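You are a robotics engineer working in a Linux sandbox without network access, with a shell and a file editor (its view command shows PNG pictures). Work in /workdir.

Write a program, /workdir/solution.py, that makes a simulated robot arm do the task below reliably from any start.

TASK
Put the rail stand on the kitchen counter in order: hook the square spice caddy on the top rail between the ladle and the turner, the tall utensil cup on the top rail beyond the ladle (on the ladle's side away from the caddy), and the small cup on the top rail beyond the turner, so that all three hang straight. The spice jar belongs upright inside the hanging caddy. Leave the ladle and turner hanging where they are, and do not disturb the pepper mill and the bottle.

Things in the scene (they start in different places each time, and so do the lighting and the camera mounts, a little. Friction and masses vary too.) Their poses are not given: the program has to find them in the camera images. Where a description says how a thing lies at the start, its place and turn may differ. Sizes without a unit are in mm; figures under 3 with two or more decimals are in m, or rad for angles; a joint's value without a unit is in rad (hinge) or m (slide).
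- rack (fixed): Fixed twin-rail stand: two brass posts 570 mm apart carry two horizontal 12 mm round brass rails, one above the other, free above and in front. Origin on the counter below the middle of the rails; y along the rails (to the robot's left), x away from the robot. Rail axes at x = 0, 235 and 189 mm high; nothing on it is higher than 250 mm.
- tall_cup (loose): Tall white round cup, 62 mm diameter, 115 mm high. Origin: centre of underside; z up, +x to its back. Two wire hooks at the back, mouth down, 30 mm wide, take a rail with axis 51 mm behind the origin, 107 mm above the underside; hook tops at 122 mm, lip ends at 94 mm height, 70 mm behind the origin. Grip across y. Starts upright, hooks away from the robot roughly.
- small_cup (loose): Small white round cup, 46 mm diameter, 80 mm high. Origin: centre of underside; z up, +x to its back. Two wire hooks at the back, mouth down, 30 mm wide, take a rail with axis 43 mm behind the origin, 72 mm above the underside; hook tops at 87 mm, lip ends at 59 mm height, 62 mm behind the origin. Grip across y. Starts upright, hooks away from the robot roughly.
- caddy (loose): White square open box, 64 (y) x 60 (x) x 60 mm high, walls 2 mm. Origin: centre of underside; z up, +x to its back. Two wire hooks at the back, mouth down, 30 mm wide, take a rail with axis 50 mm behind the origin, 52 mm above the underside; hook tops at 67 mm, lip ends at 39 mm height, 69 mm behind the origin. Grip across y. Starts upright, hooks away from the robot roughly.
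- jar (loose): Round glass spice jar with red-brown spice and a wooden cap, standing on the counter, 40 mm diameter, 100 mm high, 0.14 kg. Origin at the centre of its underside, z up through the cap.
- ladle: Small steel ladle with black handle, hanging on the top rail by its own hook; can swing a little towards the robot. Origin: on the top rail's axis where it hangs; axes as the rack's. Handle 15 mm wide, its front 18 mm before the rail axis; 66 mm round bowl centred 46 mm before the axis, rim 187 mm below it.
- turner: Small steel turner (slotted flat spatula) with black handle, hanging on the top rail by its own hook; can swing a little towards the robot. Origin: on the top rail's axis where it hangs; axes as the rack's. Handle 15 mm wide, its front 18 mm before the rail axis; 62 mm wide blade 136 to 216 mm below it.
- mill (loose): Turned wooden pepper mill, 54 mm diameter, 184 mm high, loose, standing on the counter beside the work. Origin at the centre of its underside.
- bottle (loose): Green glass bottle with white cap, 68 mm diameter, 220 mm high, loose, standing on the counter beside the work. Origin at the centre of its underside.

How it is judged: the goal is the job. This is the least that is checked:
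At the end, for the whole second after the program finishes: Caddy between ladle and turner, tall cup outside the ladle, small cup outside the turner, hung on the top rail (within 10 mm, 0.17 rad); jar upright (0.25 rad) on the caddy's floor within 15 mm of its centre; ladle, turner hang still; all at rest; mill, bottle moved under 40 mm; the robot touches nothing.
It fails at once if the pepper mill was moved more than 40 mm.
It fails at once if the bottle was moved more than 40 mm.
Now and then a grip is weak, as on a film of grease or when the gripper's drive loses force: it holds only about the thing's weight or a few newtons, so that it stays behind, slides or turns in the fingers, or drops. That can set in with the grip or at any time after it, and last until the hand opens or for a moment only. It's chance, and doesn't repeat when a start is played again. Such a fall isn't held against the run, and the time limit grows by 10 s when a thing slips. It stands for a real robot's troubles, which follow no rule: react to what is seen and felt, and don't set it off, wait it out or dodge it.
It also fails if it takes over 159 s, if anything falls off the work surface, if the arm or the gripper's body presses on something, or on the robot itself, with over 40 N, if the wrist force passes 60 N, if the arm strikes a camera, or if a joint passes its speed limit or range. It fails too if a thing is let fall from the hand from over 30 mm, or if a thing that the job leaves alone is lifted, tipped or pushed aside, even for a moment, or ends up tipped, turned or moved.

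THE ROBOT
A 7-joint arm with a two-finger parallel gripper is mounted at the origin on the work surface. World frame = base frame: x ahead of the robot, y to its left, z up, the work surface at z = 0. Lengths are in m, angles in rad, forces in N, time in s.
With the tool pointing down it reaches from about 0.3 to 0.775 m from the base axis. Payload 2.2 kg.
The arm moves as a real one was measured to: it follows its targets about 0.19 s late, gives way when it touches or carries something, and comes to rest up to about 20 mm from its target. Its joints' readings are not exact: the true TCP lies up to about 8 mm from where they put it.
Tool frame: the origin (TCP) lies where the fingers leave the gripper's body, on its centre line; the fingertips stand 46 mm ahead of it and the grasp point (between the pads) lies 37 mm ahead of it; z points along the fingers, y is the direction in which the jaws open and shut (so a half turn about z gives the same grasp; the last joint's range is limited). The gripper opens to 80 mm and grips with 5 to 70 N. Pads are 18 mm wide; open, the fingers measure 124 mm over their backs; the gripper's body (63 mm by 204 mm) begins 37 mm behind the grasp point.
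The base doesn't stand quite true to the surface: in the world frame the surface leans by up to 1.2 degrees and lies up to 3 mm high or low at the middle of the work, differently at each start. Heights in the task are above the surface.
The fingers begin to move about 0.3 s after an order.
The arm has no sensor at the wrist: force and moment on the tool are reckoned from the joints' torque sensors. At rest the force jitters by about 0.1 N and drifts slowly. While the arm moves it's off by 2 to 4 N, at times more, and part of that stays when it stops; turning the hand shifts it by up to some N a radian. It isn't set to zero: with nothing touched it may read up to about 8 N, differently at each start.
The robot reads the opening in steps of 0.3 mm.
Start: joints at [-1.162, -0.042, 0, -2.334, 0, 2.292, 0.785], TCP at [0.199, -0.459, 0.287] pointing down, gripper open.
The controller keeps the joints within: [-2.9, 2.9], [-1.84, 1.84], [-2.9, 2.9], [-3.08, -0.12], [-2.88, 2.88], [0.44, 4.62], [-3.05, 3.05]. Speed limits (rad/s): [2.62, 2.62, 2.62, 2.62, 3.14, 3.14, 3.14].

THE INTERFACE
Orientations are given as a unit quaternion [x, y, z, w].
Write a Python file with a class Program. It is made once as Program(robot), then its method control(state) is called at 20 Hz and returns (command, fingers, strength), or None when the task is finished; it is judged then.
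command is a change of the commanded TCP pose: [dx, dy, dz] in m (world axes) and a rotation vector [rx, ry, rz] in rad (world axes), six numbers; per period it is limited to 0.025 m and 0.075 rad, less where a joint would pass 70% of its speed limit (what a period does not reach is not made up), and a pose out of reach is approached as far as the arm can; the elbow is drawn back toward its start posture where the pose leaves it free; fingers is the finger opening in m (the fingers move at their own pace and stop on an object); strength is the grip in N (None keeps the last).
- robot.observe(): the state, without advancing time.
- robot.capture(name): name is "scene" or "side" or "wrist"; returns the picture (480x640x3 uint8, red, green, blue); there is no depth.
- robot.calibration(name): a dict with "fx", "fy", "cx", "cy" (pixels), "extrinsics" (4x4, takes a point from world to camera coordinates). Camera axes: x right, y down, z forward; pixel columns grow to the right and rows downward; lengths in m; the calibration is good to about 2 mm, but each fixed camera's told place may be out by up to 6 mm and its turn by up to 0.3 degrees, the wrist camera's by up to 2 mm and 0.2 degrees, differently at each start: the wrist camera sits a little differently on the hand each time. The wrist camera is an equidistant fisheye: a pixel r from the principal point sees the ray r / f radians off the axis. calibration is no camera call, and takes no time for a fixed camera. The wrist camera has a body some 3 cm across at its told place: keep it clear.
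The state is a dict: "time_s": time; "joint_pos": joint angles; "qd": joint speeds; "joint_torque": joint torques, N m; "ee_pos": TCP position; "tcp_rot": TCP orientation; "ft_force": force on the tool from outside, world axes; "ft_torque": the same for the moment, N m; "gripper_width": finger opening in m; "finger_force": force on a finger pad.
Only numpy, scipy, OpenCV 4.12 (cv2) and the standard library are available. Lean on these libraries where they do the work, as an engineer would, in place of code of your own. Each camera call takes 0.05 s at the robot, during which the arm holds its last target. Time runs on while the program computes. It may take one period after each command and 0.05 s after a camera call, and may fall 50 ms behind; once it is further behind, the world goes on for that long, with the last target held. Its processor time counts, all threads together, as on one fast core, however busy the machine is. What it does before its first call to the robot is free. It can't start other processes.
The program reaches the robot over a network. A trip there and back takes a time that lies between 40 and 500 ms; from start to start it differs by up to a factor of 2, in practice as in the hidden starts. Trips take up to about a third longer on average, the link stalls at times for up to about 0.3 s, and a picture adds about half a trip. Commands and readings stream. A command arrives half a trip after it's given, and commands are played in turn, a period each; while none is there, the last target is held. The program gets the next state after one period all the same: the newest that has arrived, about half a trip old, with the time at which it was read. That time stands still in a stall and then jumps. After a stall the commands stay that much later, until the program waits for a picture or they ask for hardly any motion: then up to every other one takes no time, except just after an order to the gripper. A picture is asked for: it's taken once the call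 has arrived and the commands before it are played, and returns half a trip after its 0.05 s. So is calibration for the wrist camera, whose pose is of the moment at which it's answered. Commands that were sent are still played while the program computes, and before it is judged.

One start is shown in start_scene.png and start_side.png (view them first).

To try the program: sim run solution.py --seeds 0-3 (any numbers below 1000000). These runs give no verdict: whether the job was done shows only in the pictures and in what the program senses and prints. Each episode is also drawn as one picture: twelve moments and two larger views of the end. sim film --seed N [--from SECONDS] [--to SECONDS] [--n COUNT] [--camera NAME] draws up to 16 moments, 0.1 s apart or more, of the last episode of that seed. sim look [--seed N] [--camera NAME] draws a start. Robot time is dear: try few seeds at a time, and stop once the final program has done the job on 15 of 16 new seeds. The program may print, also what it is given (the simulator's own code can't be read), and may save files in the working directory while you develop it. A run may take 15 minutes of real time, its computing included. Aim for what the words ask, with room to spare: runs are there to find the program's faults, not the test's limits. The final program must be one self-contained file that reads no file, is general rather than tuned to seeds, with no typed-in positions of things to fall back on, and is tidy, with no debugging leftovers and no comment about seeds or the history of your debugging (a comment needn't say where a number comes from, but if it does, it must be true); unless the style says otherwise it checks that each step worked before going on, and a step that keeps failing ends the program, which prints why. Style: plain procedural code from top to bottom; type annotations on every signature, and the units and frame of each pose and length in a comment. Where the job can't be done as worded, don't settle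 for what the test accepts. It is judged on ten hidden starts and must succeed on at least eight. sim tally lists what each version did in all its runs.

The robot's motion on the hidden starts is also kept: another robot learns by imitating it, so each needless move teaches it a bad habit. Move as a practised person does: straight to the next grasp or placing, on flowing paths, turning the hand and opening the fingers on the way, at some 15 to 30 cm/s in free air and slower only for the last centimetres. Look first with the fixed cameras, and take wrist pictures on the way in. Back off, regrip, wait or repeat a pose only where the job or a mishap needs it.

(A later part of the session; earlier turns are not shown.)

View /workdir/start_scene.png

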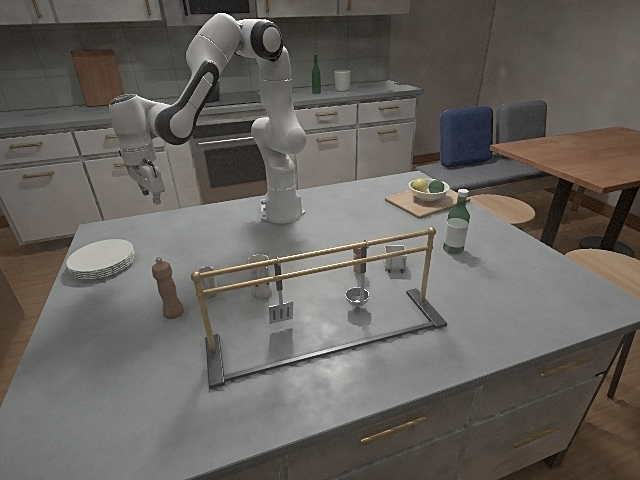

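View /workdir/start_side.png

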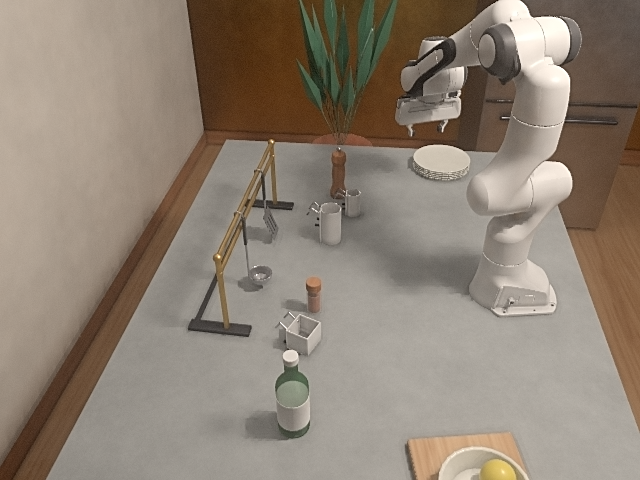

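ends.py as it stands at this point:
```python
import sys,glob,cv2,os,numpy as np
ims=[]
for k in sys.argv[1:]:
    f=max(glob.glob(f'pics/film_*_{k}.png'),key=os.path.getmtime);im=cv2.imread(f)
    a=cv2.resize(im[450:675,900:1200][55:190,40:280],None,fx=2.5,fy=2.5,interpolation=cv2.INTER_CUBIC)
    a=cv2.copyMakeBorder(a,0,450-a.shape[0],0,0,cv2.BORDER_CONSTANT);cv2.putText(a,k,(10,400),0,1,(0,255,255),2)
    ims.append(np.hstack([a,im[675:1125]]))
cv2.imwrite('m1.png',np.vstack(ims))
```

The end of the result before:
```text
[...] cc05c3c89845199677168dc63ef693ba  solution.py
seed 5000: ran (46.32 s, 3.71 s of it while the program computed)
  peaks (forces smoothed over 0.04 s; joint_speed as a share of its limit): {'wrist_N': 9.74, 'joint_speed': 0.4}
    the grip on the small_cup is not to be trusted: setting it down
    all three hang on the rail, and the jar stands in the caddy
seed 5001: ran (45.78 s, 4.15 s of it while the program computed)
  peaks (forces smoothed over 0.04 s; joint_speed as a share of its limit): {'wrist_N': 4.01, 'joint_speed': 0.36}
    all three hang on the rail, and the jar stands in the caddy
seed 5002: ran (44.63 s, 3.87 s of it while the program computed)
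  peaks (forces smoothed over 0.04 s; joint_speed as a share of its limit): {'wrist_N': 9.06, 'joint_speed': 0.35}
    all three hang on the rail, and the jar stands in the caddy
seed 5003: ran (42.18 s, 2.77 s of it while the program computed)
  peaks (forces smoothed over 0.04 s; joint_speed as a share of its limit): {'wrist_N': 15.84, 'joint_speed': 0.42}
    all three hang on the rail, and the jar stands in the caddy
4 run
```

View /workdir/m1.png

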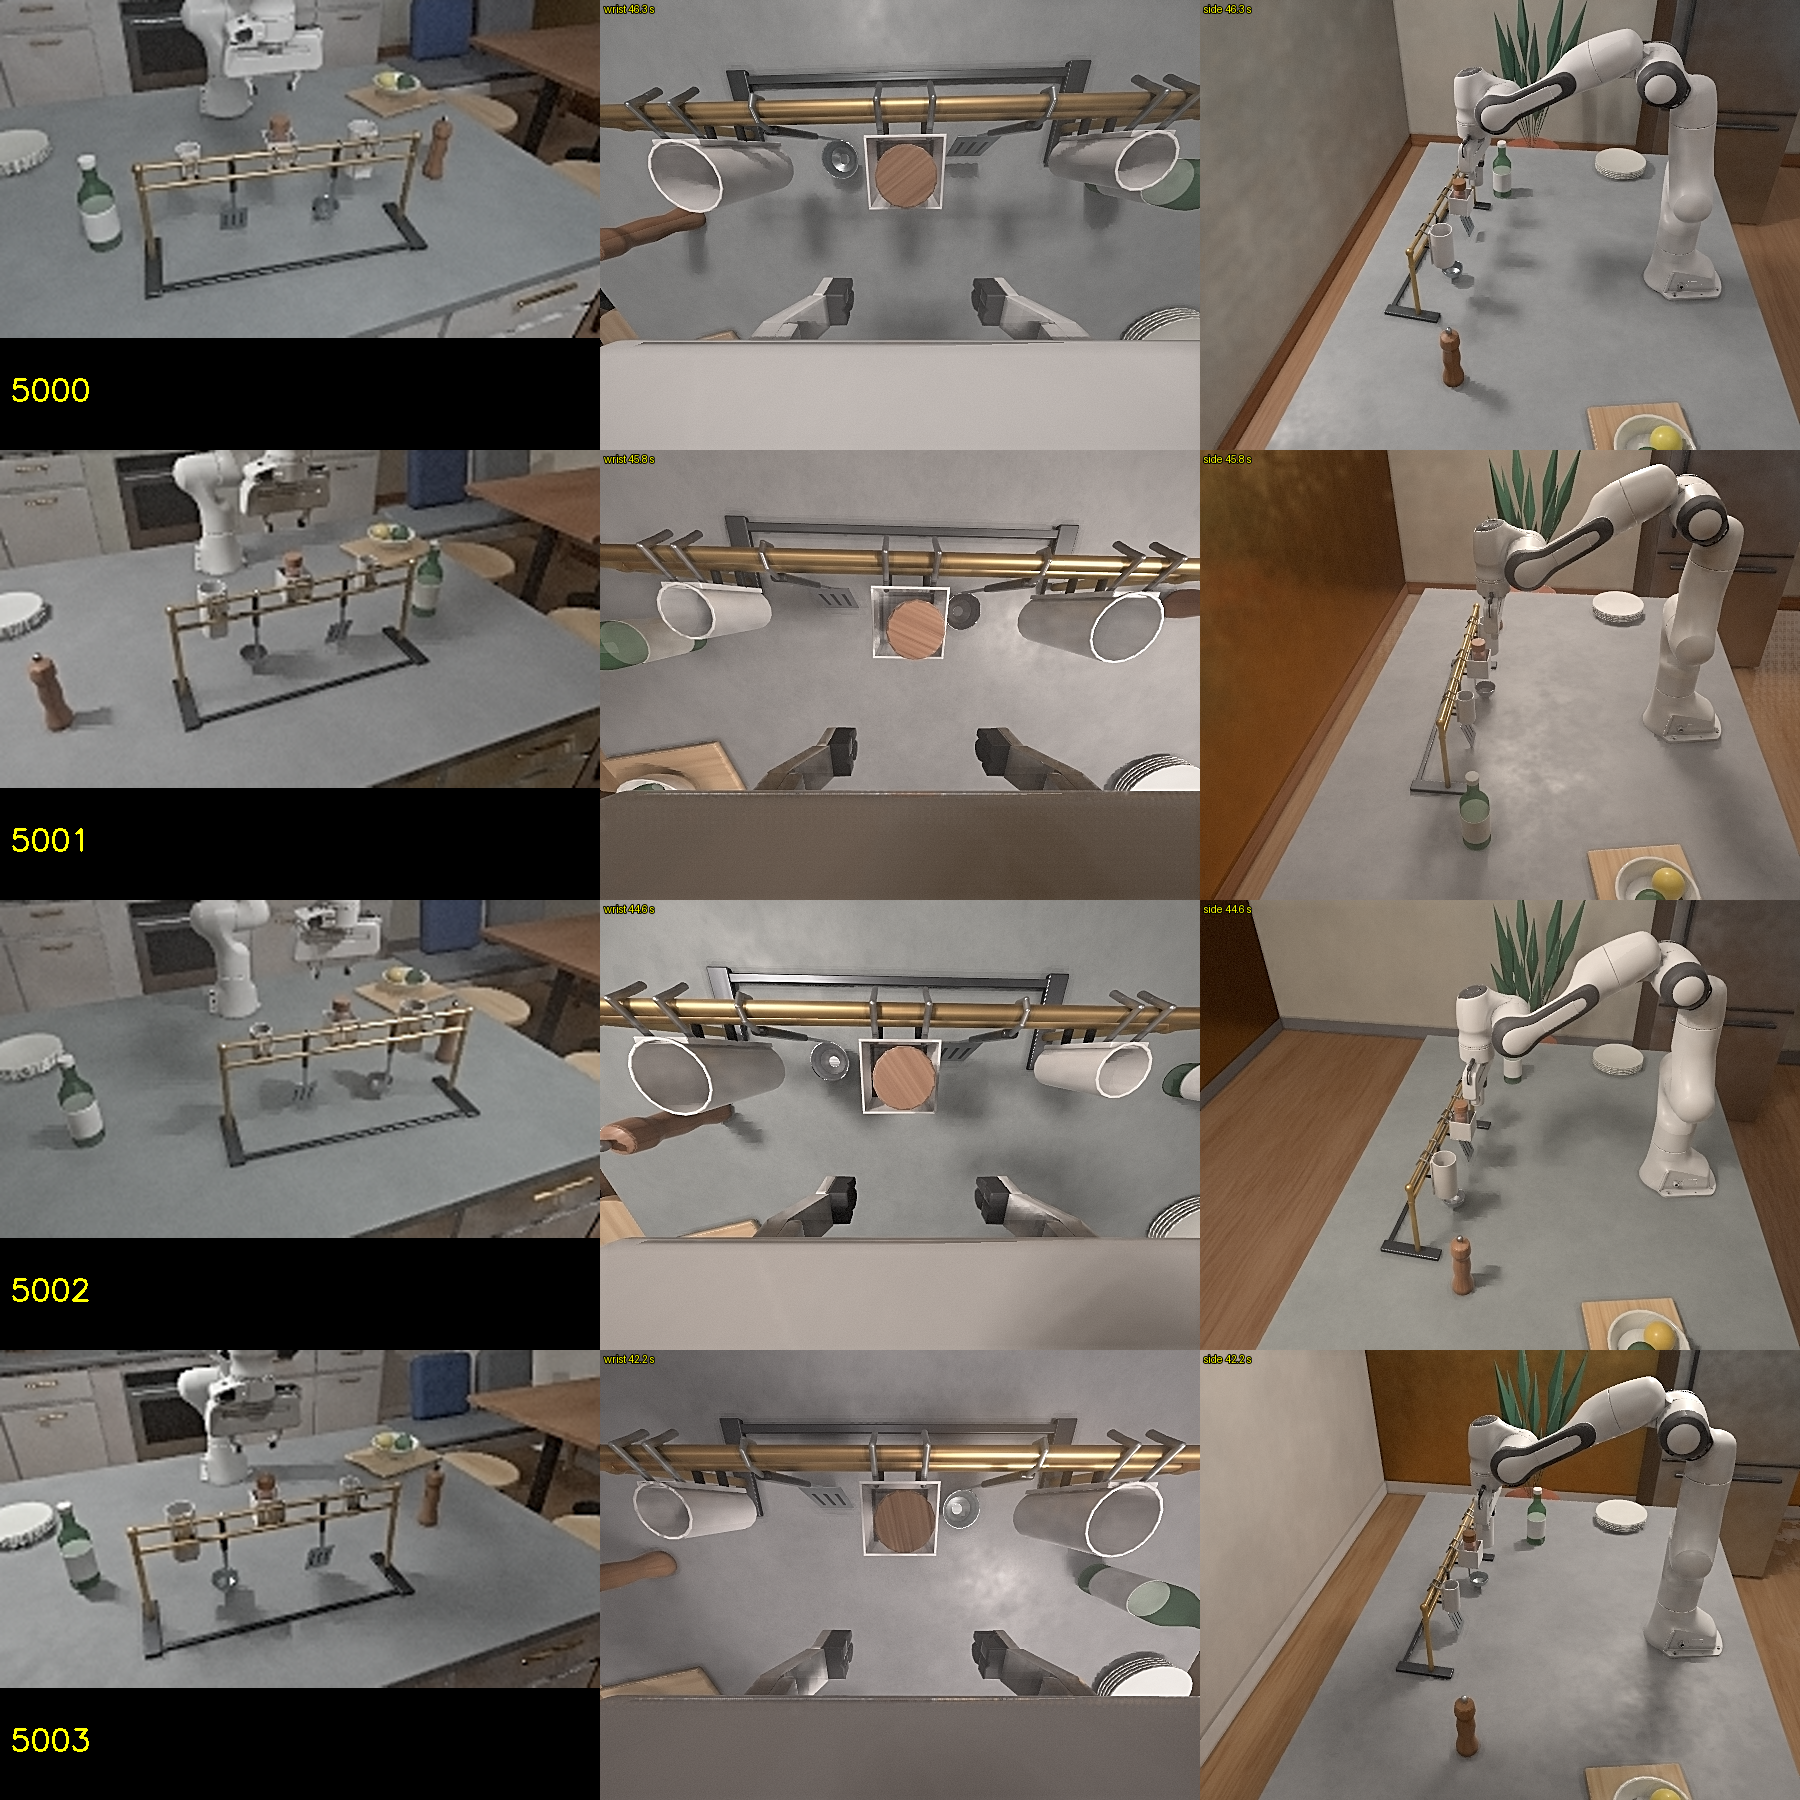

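```bash
cd /workdir && sim run solution.py --seeds 5004-5007 | tee f2.txt | grep -v "drawn\|printed"; python3 ends.py 5004 5005 5006 5007
```

View /workdir/m1.png

```text
seed 5004: ran (41.14 s, 3.41 s of it while the program computed)
  peaks (forces smoothed over 0.04 s; joint_speed as a share of its limit): {'wrist_N': 5.97, 'joint_speed': 0.4}
    all three hang on the rail, and the jar stands in the caddy
seed 5005: ran (42.33 s, 2.37 s of it while the program computed)
  peaks (forces smoothed over 0.04 s; joint_speed as a share of its limit): {'wrist_N': 6.58, 'joint_speed': 0.36}
    the grip on the jar is not to be trusted: setting it down
    all three hang on the rail, and the jar stands in the caddy
seed 5006: ran (43.23 s, 2.72 s of it while the program computed)
  peaks (forces smoothed over 0.04 s; joint_speed as a share of its limit): {'wrist_N': 5.27, 'joint_speed': 0.42}
    all three hang on the rail, and the jar stands in the caddy
seed 5007: ran (42.42 s, 2.48 s of it while the program computed)
  peaks (forces smoothed over 0.04 s; joint_speed as a share of its limit): {'wrist_N': 5.22, 'joint_speed': 0.43}
    the grip on the jar is not to be trusted: setting it down
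    all three hang on the rail, and the jar stands in the caddy
4 run
```

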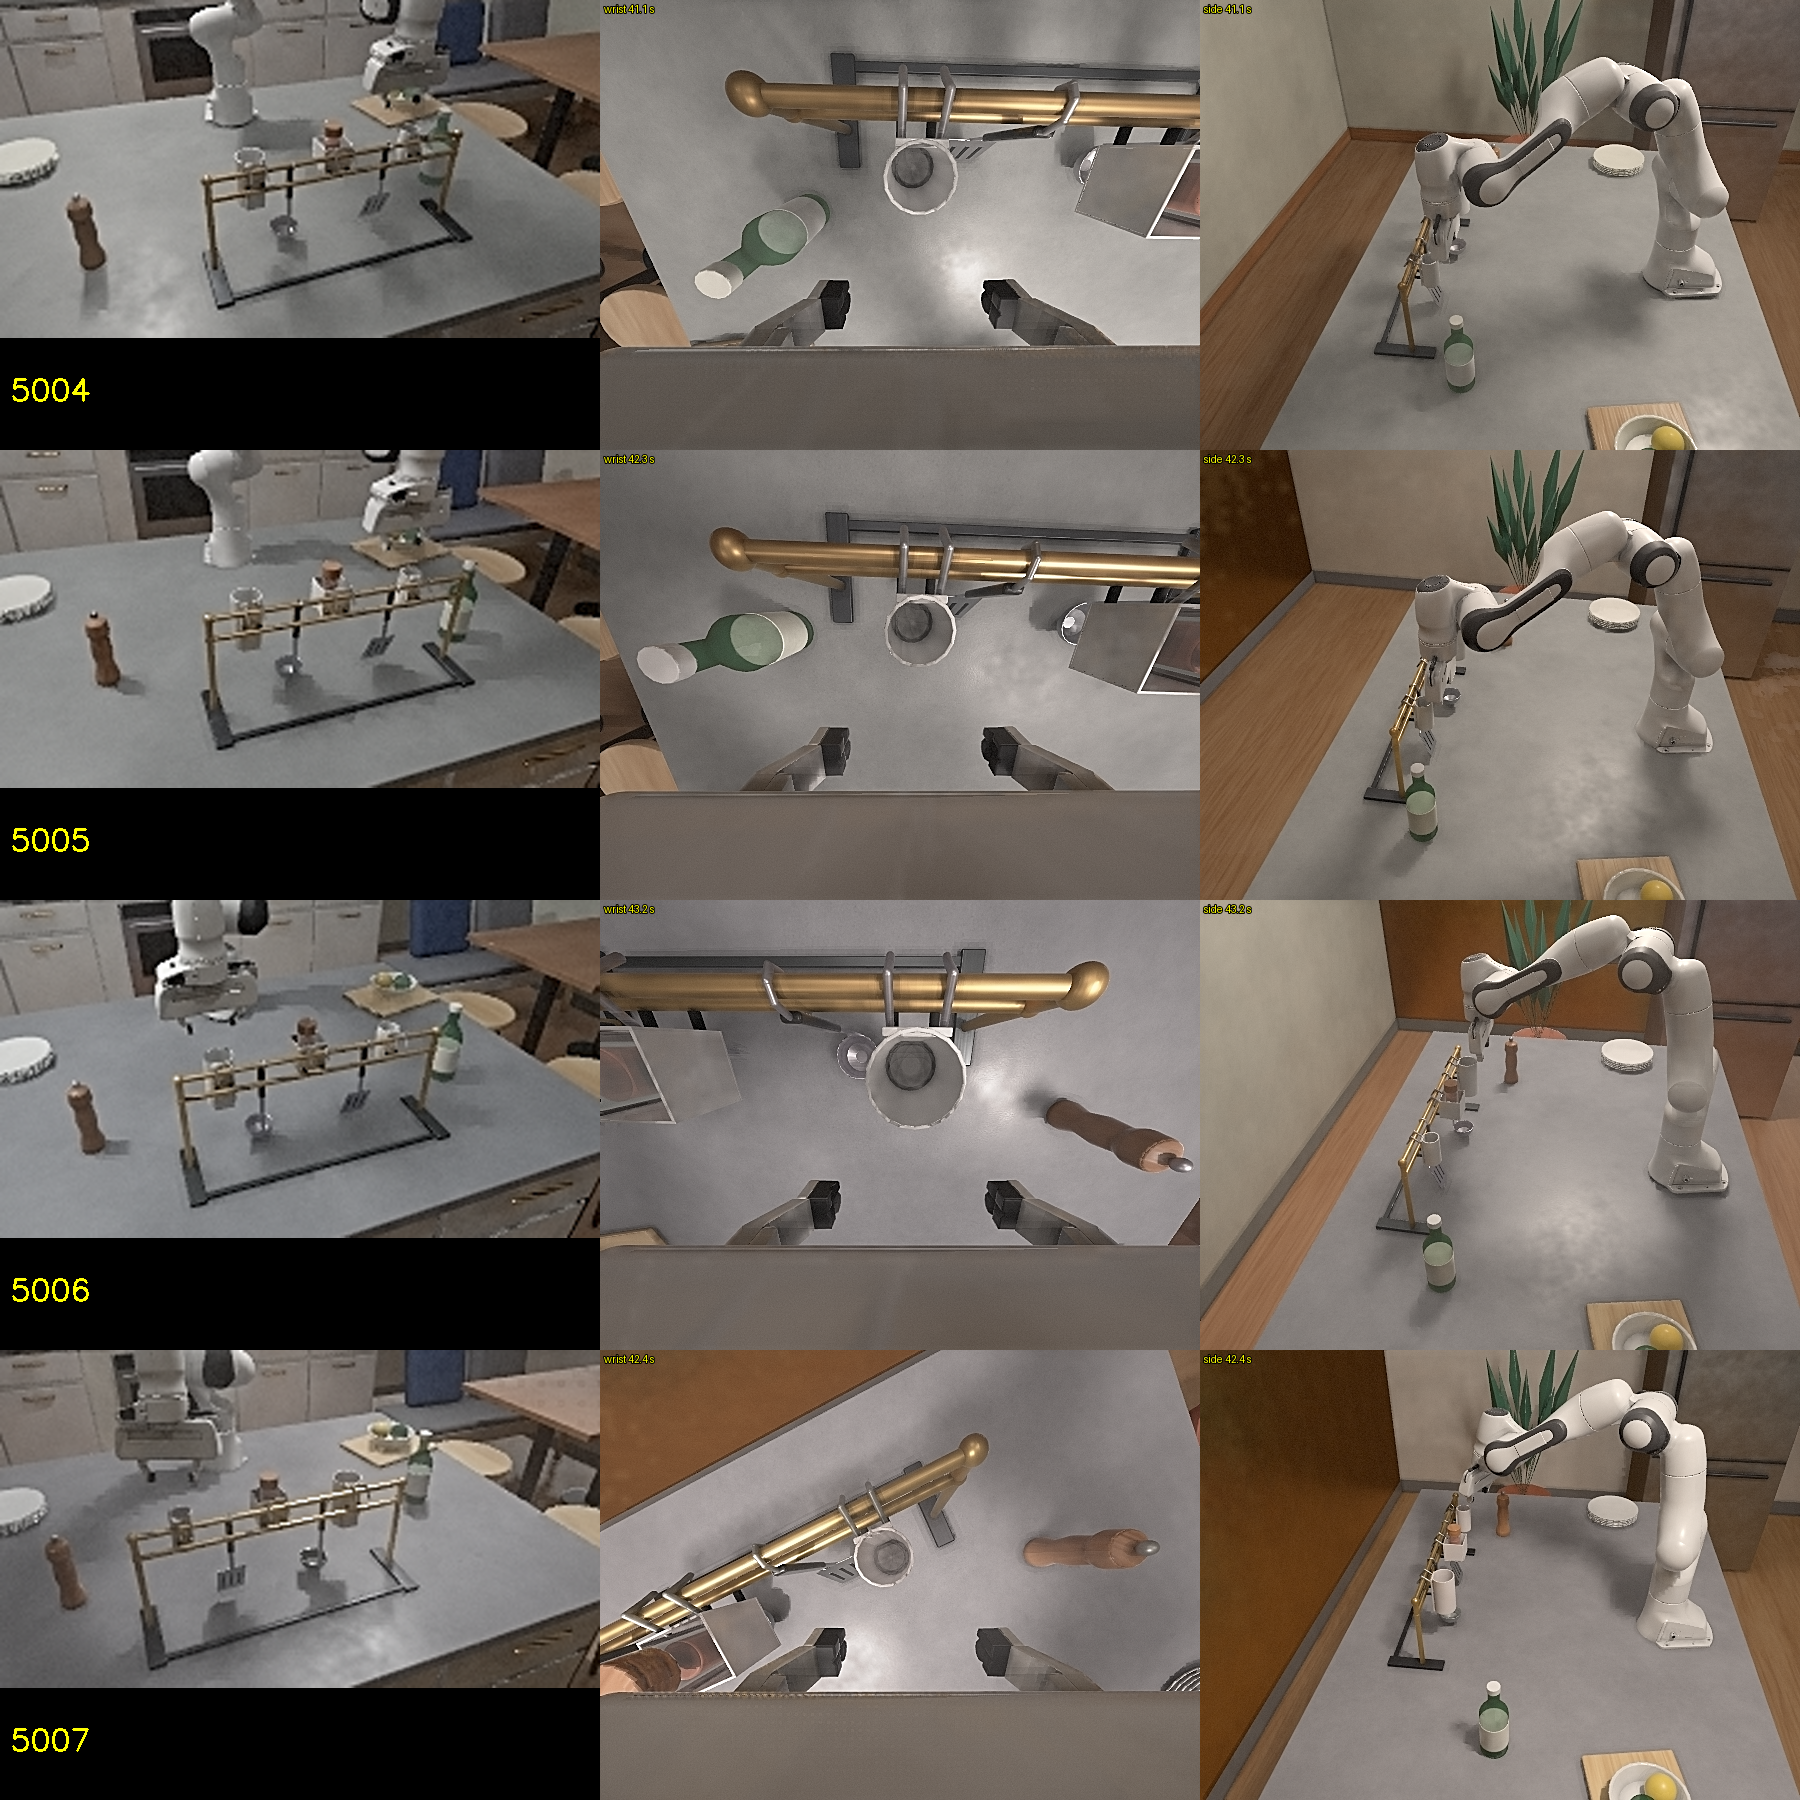

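```bash
cd /workdir && sim run solution.py --seeds 5008-5011 | tee f3.txt | grep -v "drawn\|printed"; python3 ends.py 5008 5009 5010 5011
```

View /workdir/m1.png

```text
seed 5008: ran (43.22 s, 3.0 s of it while the program computed)
  peaks (forces smoothed over 0.04 s; joint_speed as a share of its limit): {'wrist_N': 8.36, 'joint_speed': 0.44}
    the grip on the tall_cup is not to be trusted: setting it down
    all three hang on the rail, and the jar stands in the caddy
seed 5009: ran (47.09 s, 2.92 s of it while the program computed)
  peaks (forces smoothed over 0.04 s; joint_speed as a share of its limit): {'wrist_N': 7.03, 'joint_speed': 0.39}
    the grip on the small_cup is not to be trusted: setting it down
    all three hang on the rail, and the jar stands in the caddy
seed 5010: ran (43.65 s, 2.72 s of it while the program computed)
  peaks (forces smoothed over 0.04 s; joint_speed as a share of its limit): {'wrist_N': 8.27, 'joint_speed': 0.4}
    all three hang on the rail, and the jar stands in the caddy
seed 5011: ran (50.83 s, 2.98 s of it while the program computed)
  peaks (forces smoothed over 0.04 s; joint_speed as a share of its limit): {'wrist_N': 9.64, 'joint_speed': 0.35}
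    the grip on the small_cup is not to be trusted: setting it down
    all three hang on the rail, and the jar stands in the caddy
4 run
```

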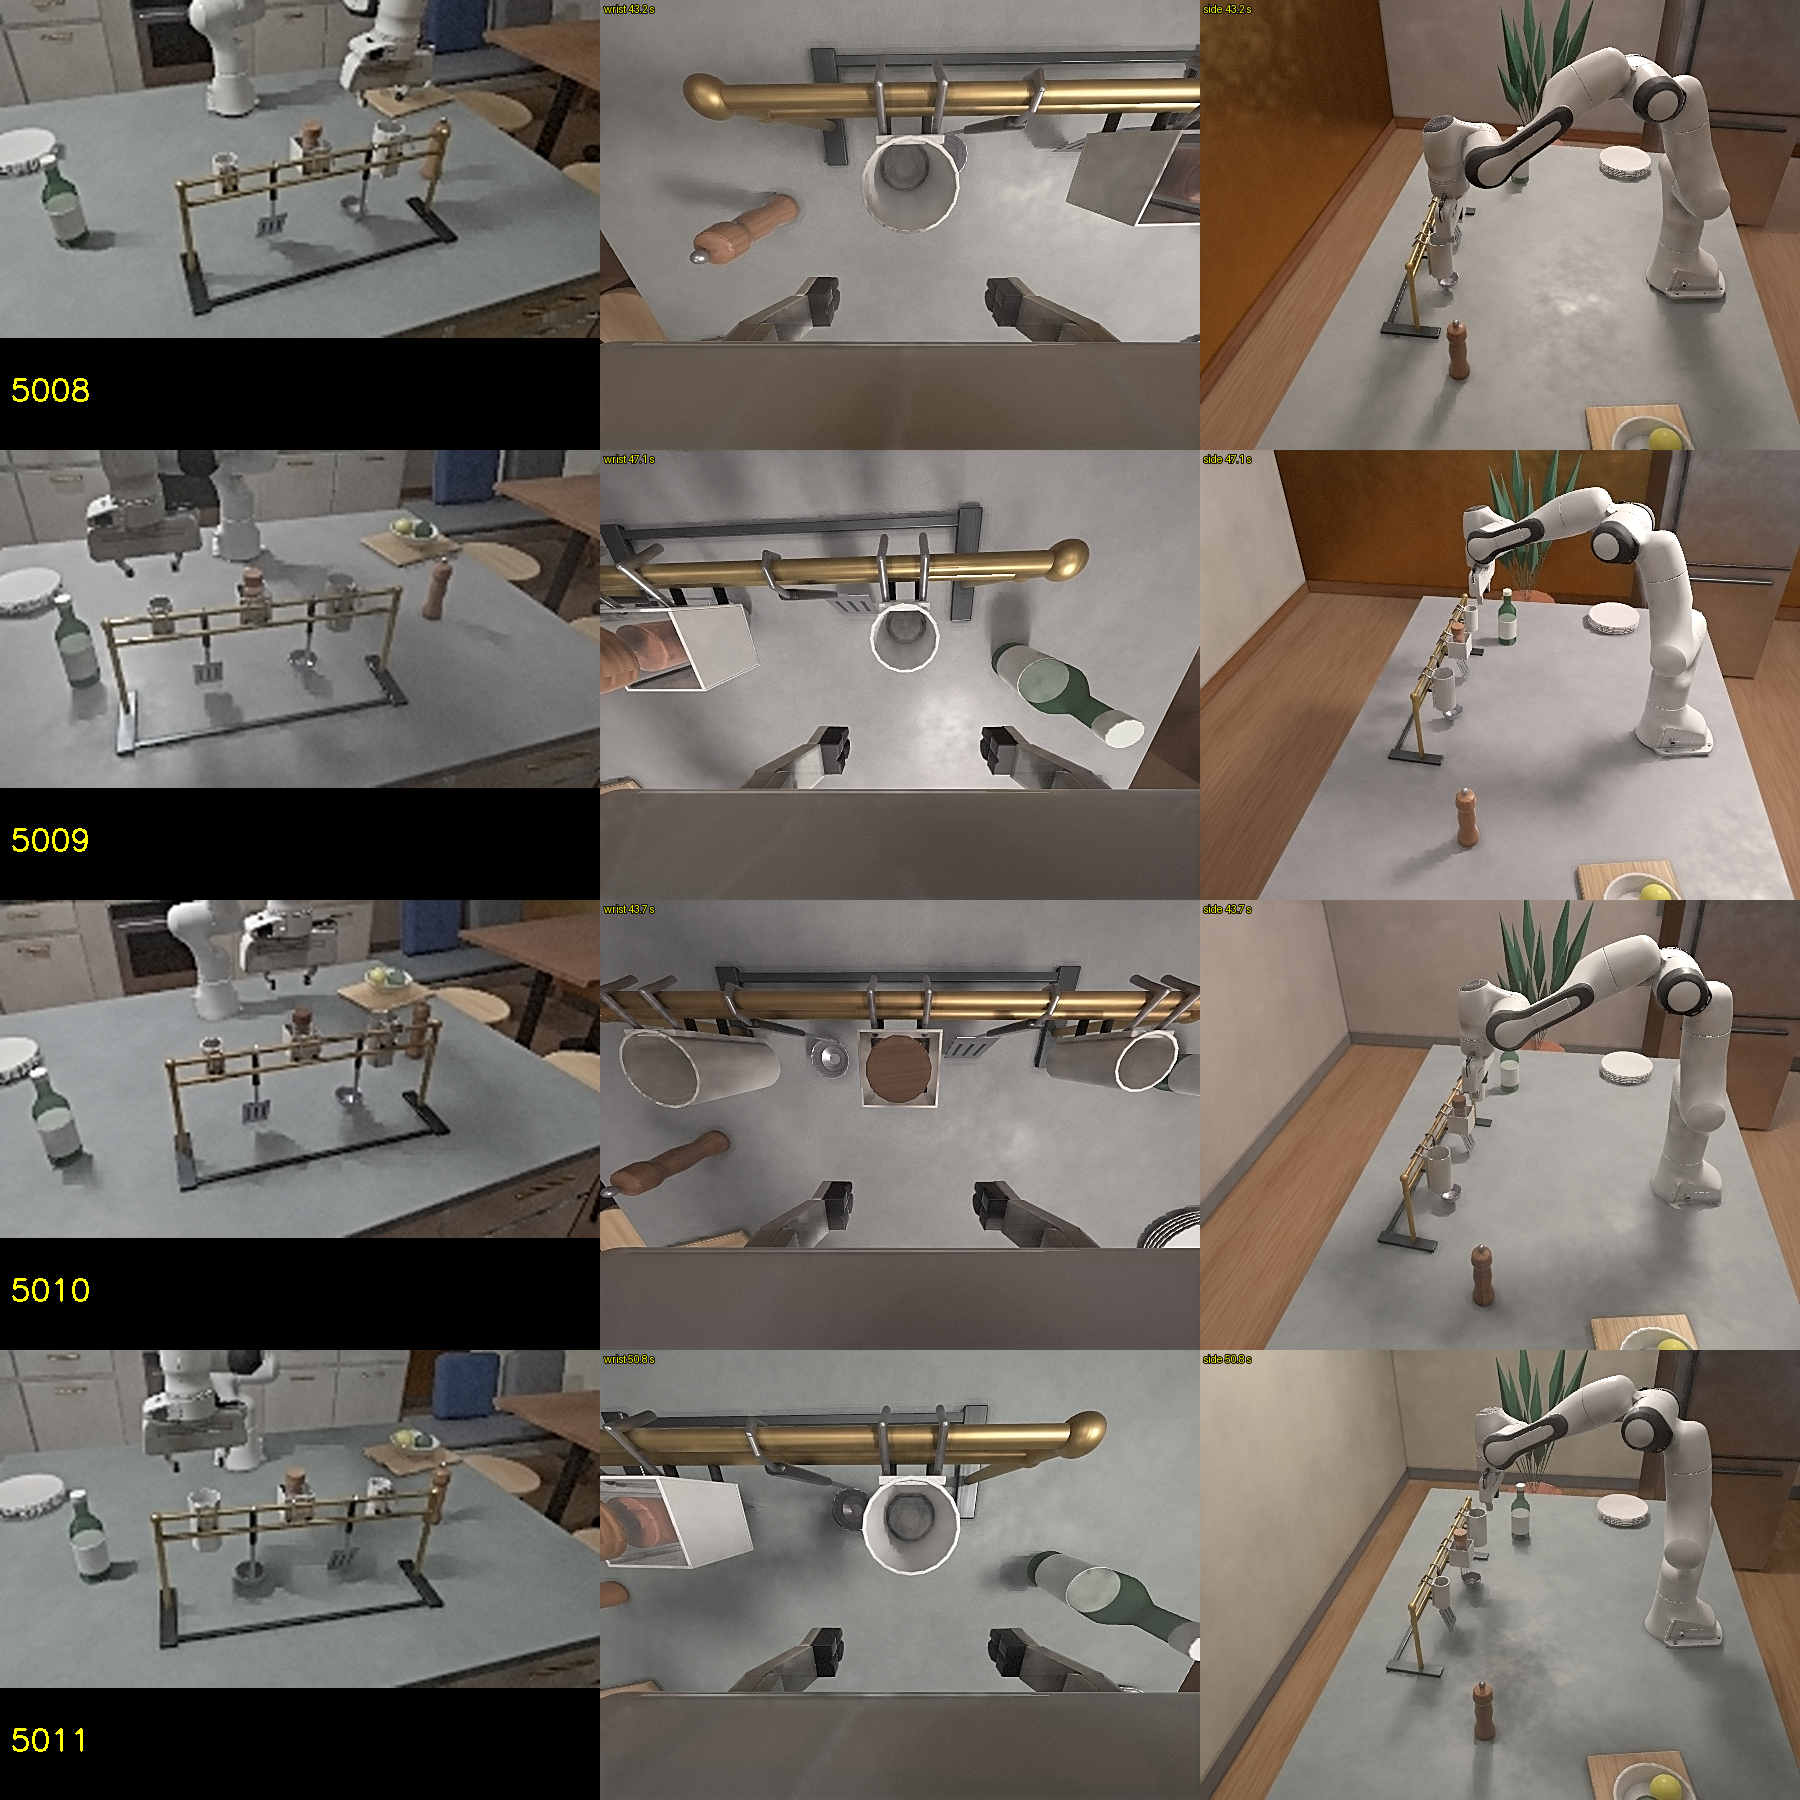

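```bash
cd /workdir && sim run solution.py --seeds 5012-5015 | tee f4.txt | grep -v "drawn\|printed"; python3 ends.py 5012 5013 5014 5015; python3 - <<'E'
import pickle,glob,numpy as np
n=0;first=[]
for f in sorted(glob.glob('rec/s*.pkl')):
    L=pickle.load(open(f,'rb'))['log'];F=np.array([l[0]['finger_force'] for l in L]);O=np.array([l[3] for l in L])
    for i in range(1,len(L)-20):
        if O[i]==0 and F[i]>2 and F[i-1]<=2 and (F[i-6:i]<=2).all():
            n+=1;first.append(F[i:i+3])
            j=i+1
            while j<len(L) and O[j]==0: j+=1
            if (F[i+1:j]<28).any(): print(f,round(L[i][0]['time_s'],1),F[i:i+16].round().astype(int))
print(n,'grips; 5th percentile of first three samples',np.percentile(first,5,axis=0))
E
```

View /workdir/m1.png

```text
seed 5012: ran (43.57 s, 3.99 s of it while the program computed)
  peaks (forces smoothed over 0.04 s; joint_speed as a share of its limit): {'wrist_N': 4.15, 'joint_speed': 0.32}
    all three hang on the rail, and the jar stands in the caddy
seed 5013: ran (57.89 s, 3.7 s of it while the program computed)
  peaks (forces smoothed over 0.04 s; joint_speed as a share of its limit): {'wrist_N': 11.26, 'joint_speed': 0.37}
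    the grip on the tall_cup is not to be trusted: setting it down
    the grip on the caddy is not to be trusted: setting it down
    all three hang on the rail, and the jar stands in the caddy
seed 5014: ran (40.23 s, 3.07 s of it while the program computed)
  peaks (forces smoothed over 0.04 s; joint_speed as a share of its limit): {'wrist_N': 4.31, 'joint_speed': 0.41}
    the grip on the caddy is not to be trusted: setting it down
    all three hang on the rail, and the jar stands in the caddy
seed 5015: ran (50.4 s, 3.17 s of it while the program computed)
  peaks (forces smoothed over 0.04 s; joint_speed as a share of its limit): {'wrist_N': 6.66, 'joint_speed': 0.34}
    the grip on the tall_cup is not to be trusted: setting it down
    all three hang on the rail, and the jar stands in the caddy
4 run
rec/s0.pkl 17.5 [40 40 40 40 17 14  9  9  9  9  9  9  9  9  9  9]
rec/s107.pkl 32.9 [40 40 40 29 22 21 21 21 21 21 21 21 21 21 21 21]
rec/s16.pkl 25.4 [40 40 40 40 40 40 40 40 40 26 23 23 23 23 23 23]
rec/s4.pkl 34.5 [40 40 40 18 12 11 11 11 11 11 11 11 11 11 11 11]
109 grips; 5th percentile of first three samples [ 6.58007046 39.60468849 39.60738547]
```

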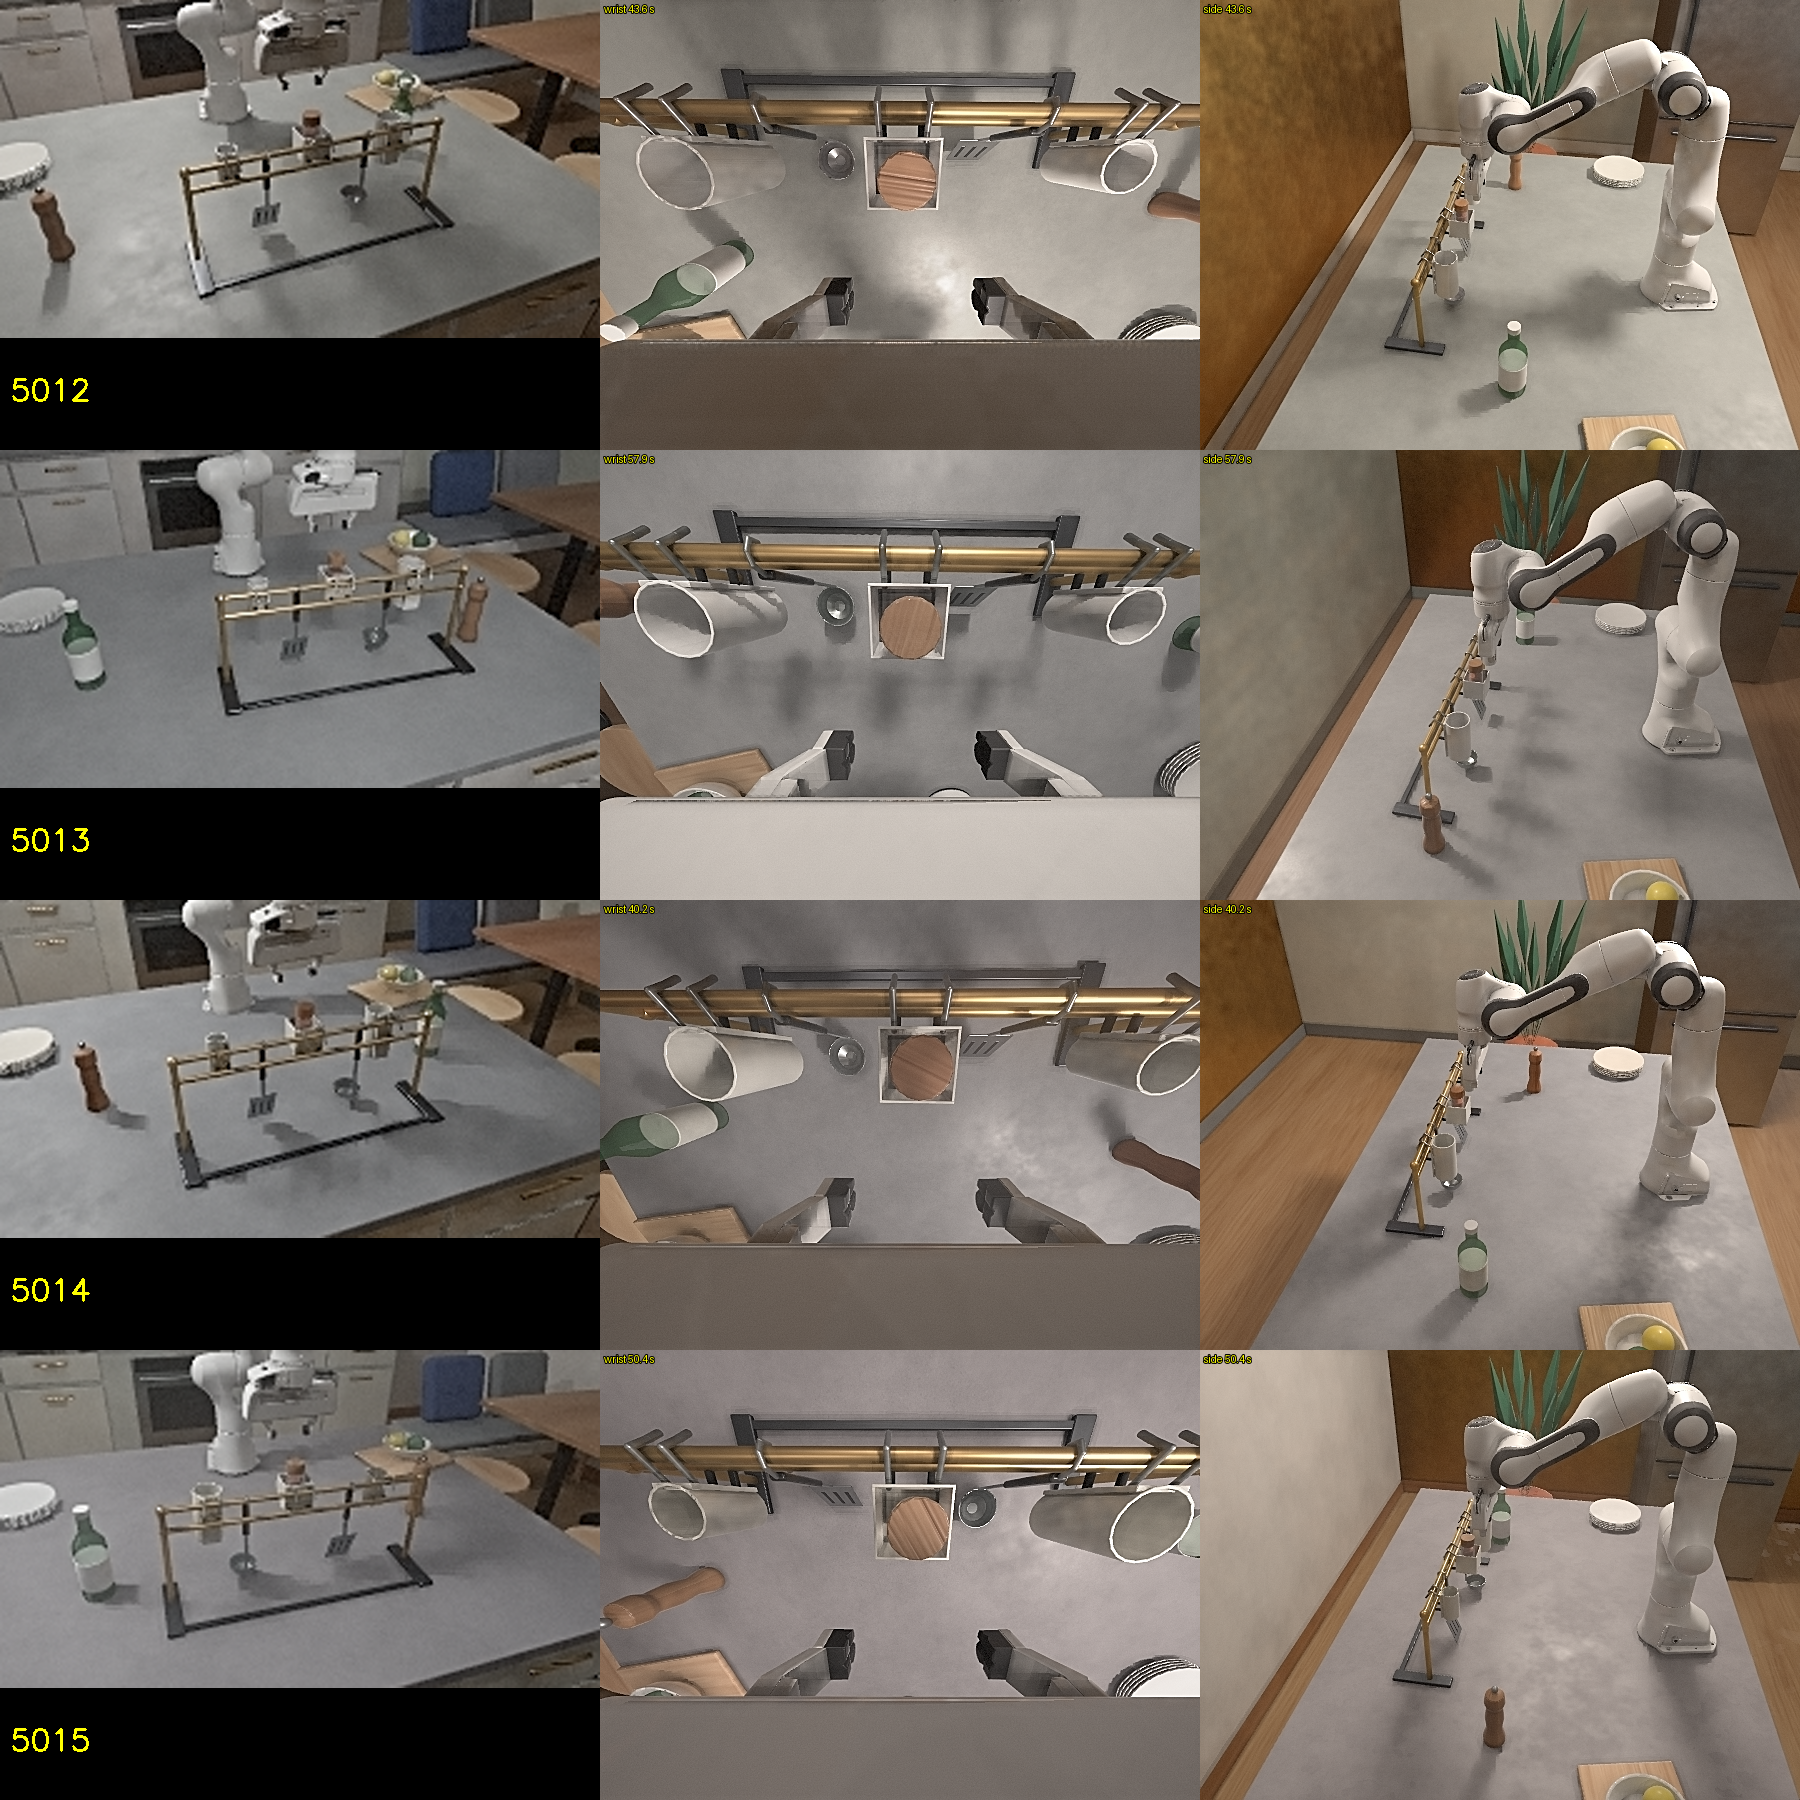

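```bash
cd /workdir && md5sum solution.py && sim tally | tail -15; sim film --seed 5013 --from 4 --to 30 --n 16 --camera side | sed 's/picture: //' | xargs -I{} cp {} m1.png; sim film --seed 5013 --from 31 --to 57 --n 16 --camera side | sed 's/picture: //' | xargs -I{} cp {} m2.png; python3 -c "
import cv2,numpy as np;cv2.imwrite('m1.png',np.vstack([cv2.imread('m1.png'),cv2.imread('m2.png')]))"; grep -n "open(\|pickle\|import " solution.py
```

View /workdir/m1.png

```text
cc05c3c89845199677168dc63ef693ba  solution.py
versions 1-5: 30 runs
version 6, debug.py: 4 runs, on seeds 0-3; peak wrist force 15 N, highest fall 6 mm, largest shift of a thing to be left alone 0 mm
version 7, debug.py: 7 runs, on seeds 4,6,14-18; peak wrist force 12 N, highest fall 3 mm, largest shift of a thing to be left alone 0 mm
version 8, debug.py: 8 runs, on seeds 100-107; peak wrist force 27 N, highest fall 7 mm, largest shift of a thing to be left alone 0 mm
version 9, debug.py: 2 runs, on seeds 103,106; peak wrist force 8 N, highest fall 2 mm, largest shift of a thing to be left alone 0 mm
version 10, inject.py: 1 runs, on seeds 104; peak wrist force 9 N, highest fall 72 mm, largest shift of a thing to be left alone 0 mm
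version 11, solution.py: 4 runs, on seeds 2000-2003; peak wrist force 24 N, highest fall 1 mm, largest shift of a thing to be left alone 0 mm
version 12, debug.py: 1 runs, on seeds 2003; peak wrist force 24 N, highest fall 0 mm, largest shift of a thing to be left alone 0 mm
version 13, debug.py: 4 runs, on seeds 2003,3000,3012,3015; peak wrist force 26 N, highest fall 1 mm, largest shift of a thing to be left alone 0 mm
version 14, solution.py: 16 runs, on seeds 3000-3015; peak wrist force 21 N, highest fall 40 mm, largest shift of a thing to be left alone 0 mm
version 15, snap.py: 48 runs, on seeds 400-447; peak wrist force 0 N, highest fall 0 mm, largest shift of a thing to be left alone 0 mm
version 16, debug.py: 3 runs, on seeds 425,3012,3015; peak wrist force 11 N, highest fall 1 mm, largest shift of a thing to be left alone 0 mm
version 17, solution.py as it stands: 16 runs, on seeds 5000-5015; peak wrist force 16 N, highest fall 2 mm, largest shift of a thing to be left alone 0 mm
8:import itertools
9:from dataclasses import dataclass, field, replace
10:from functools import cache, partial
11:from operator import attrgetter, itemgetter
12:from typing import Any, Callable, Generator, Optional
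14:import cv2
15:import numpy as np
16:from scipy import interpolate, ndimage, optimize
17:from scipy.spatial.transform import Rotation
```

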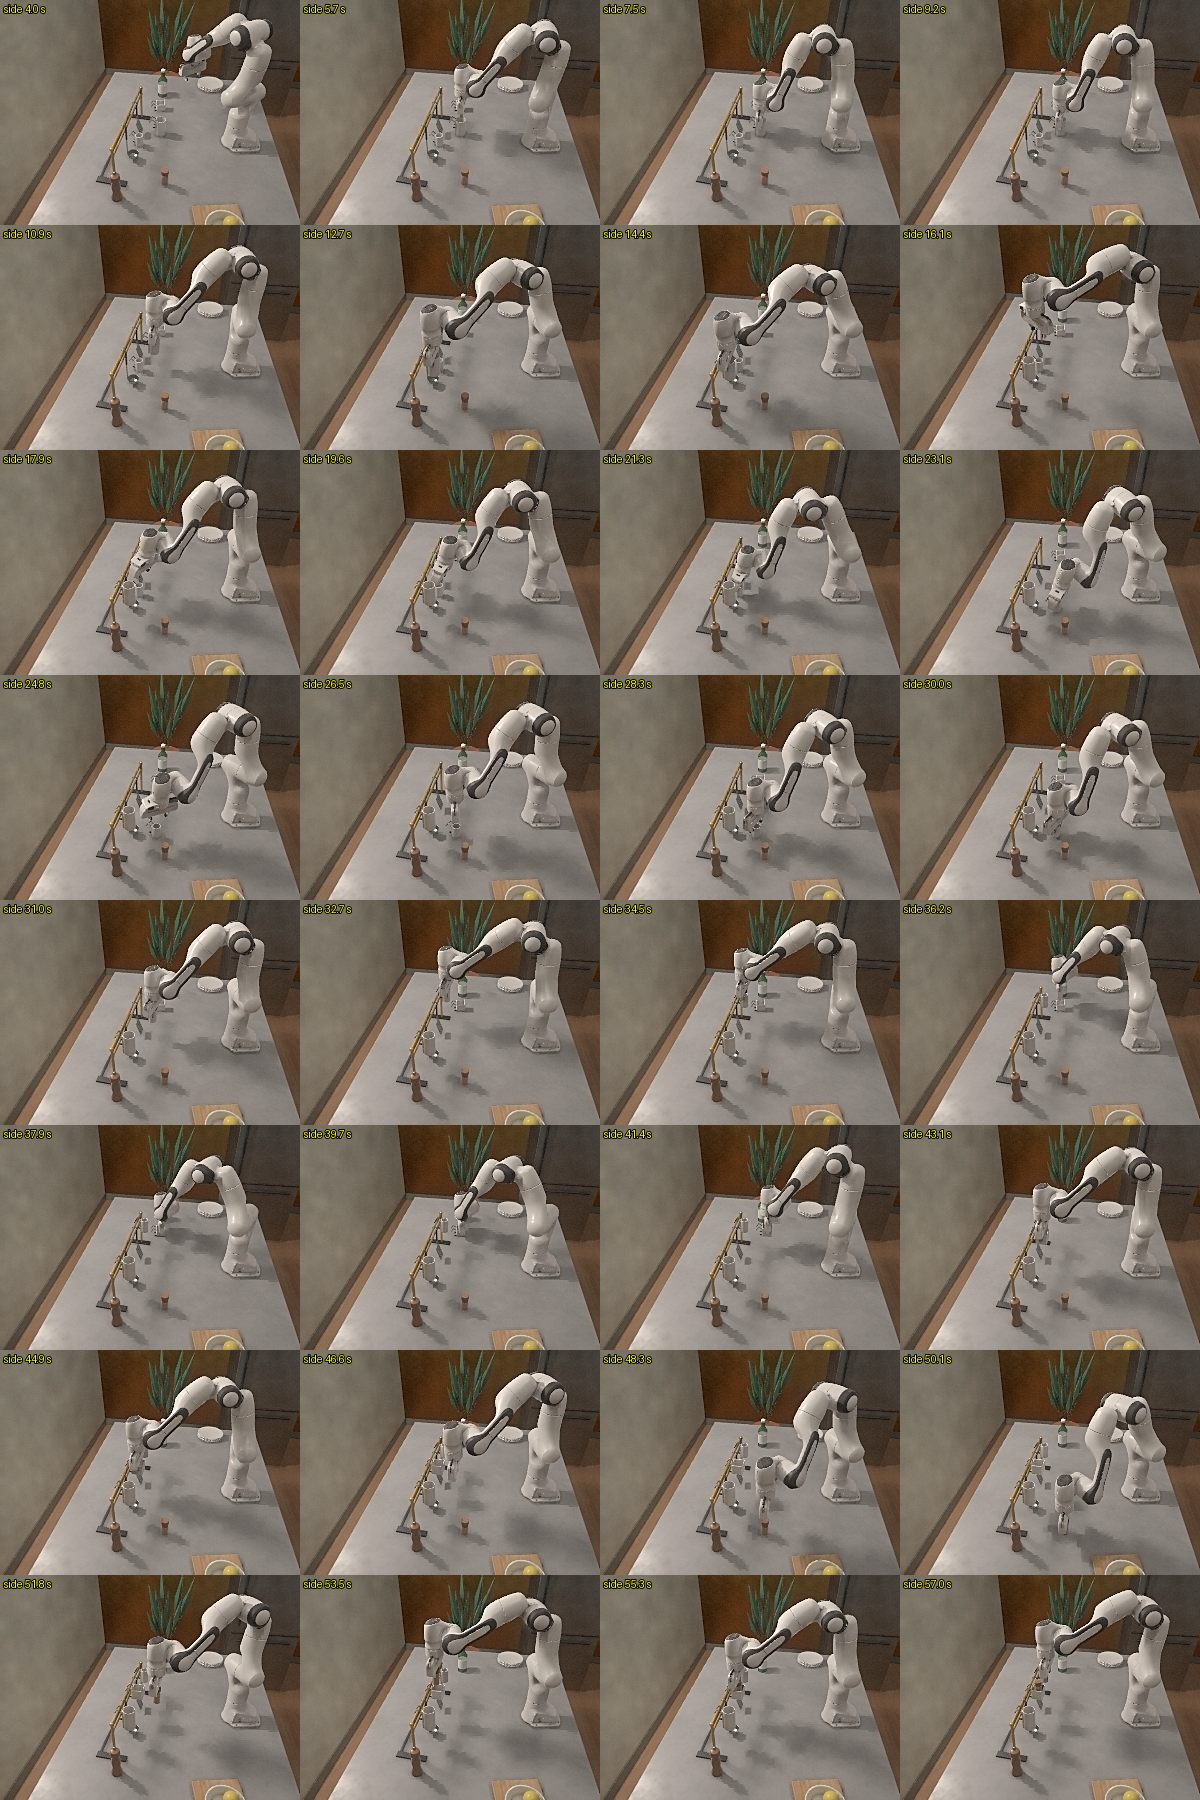

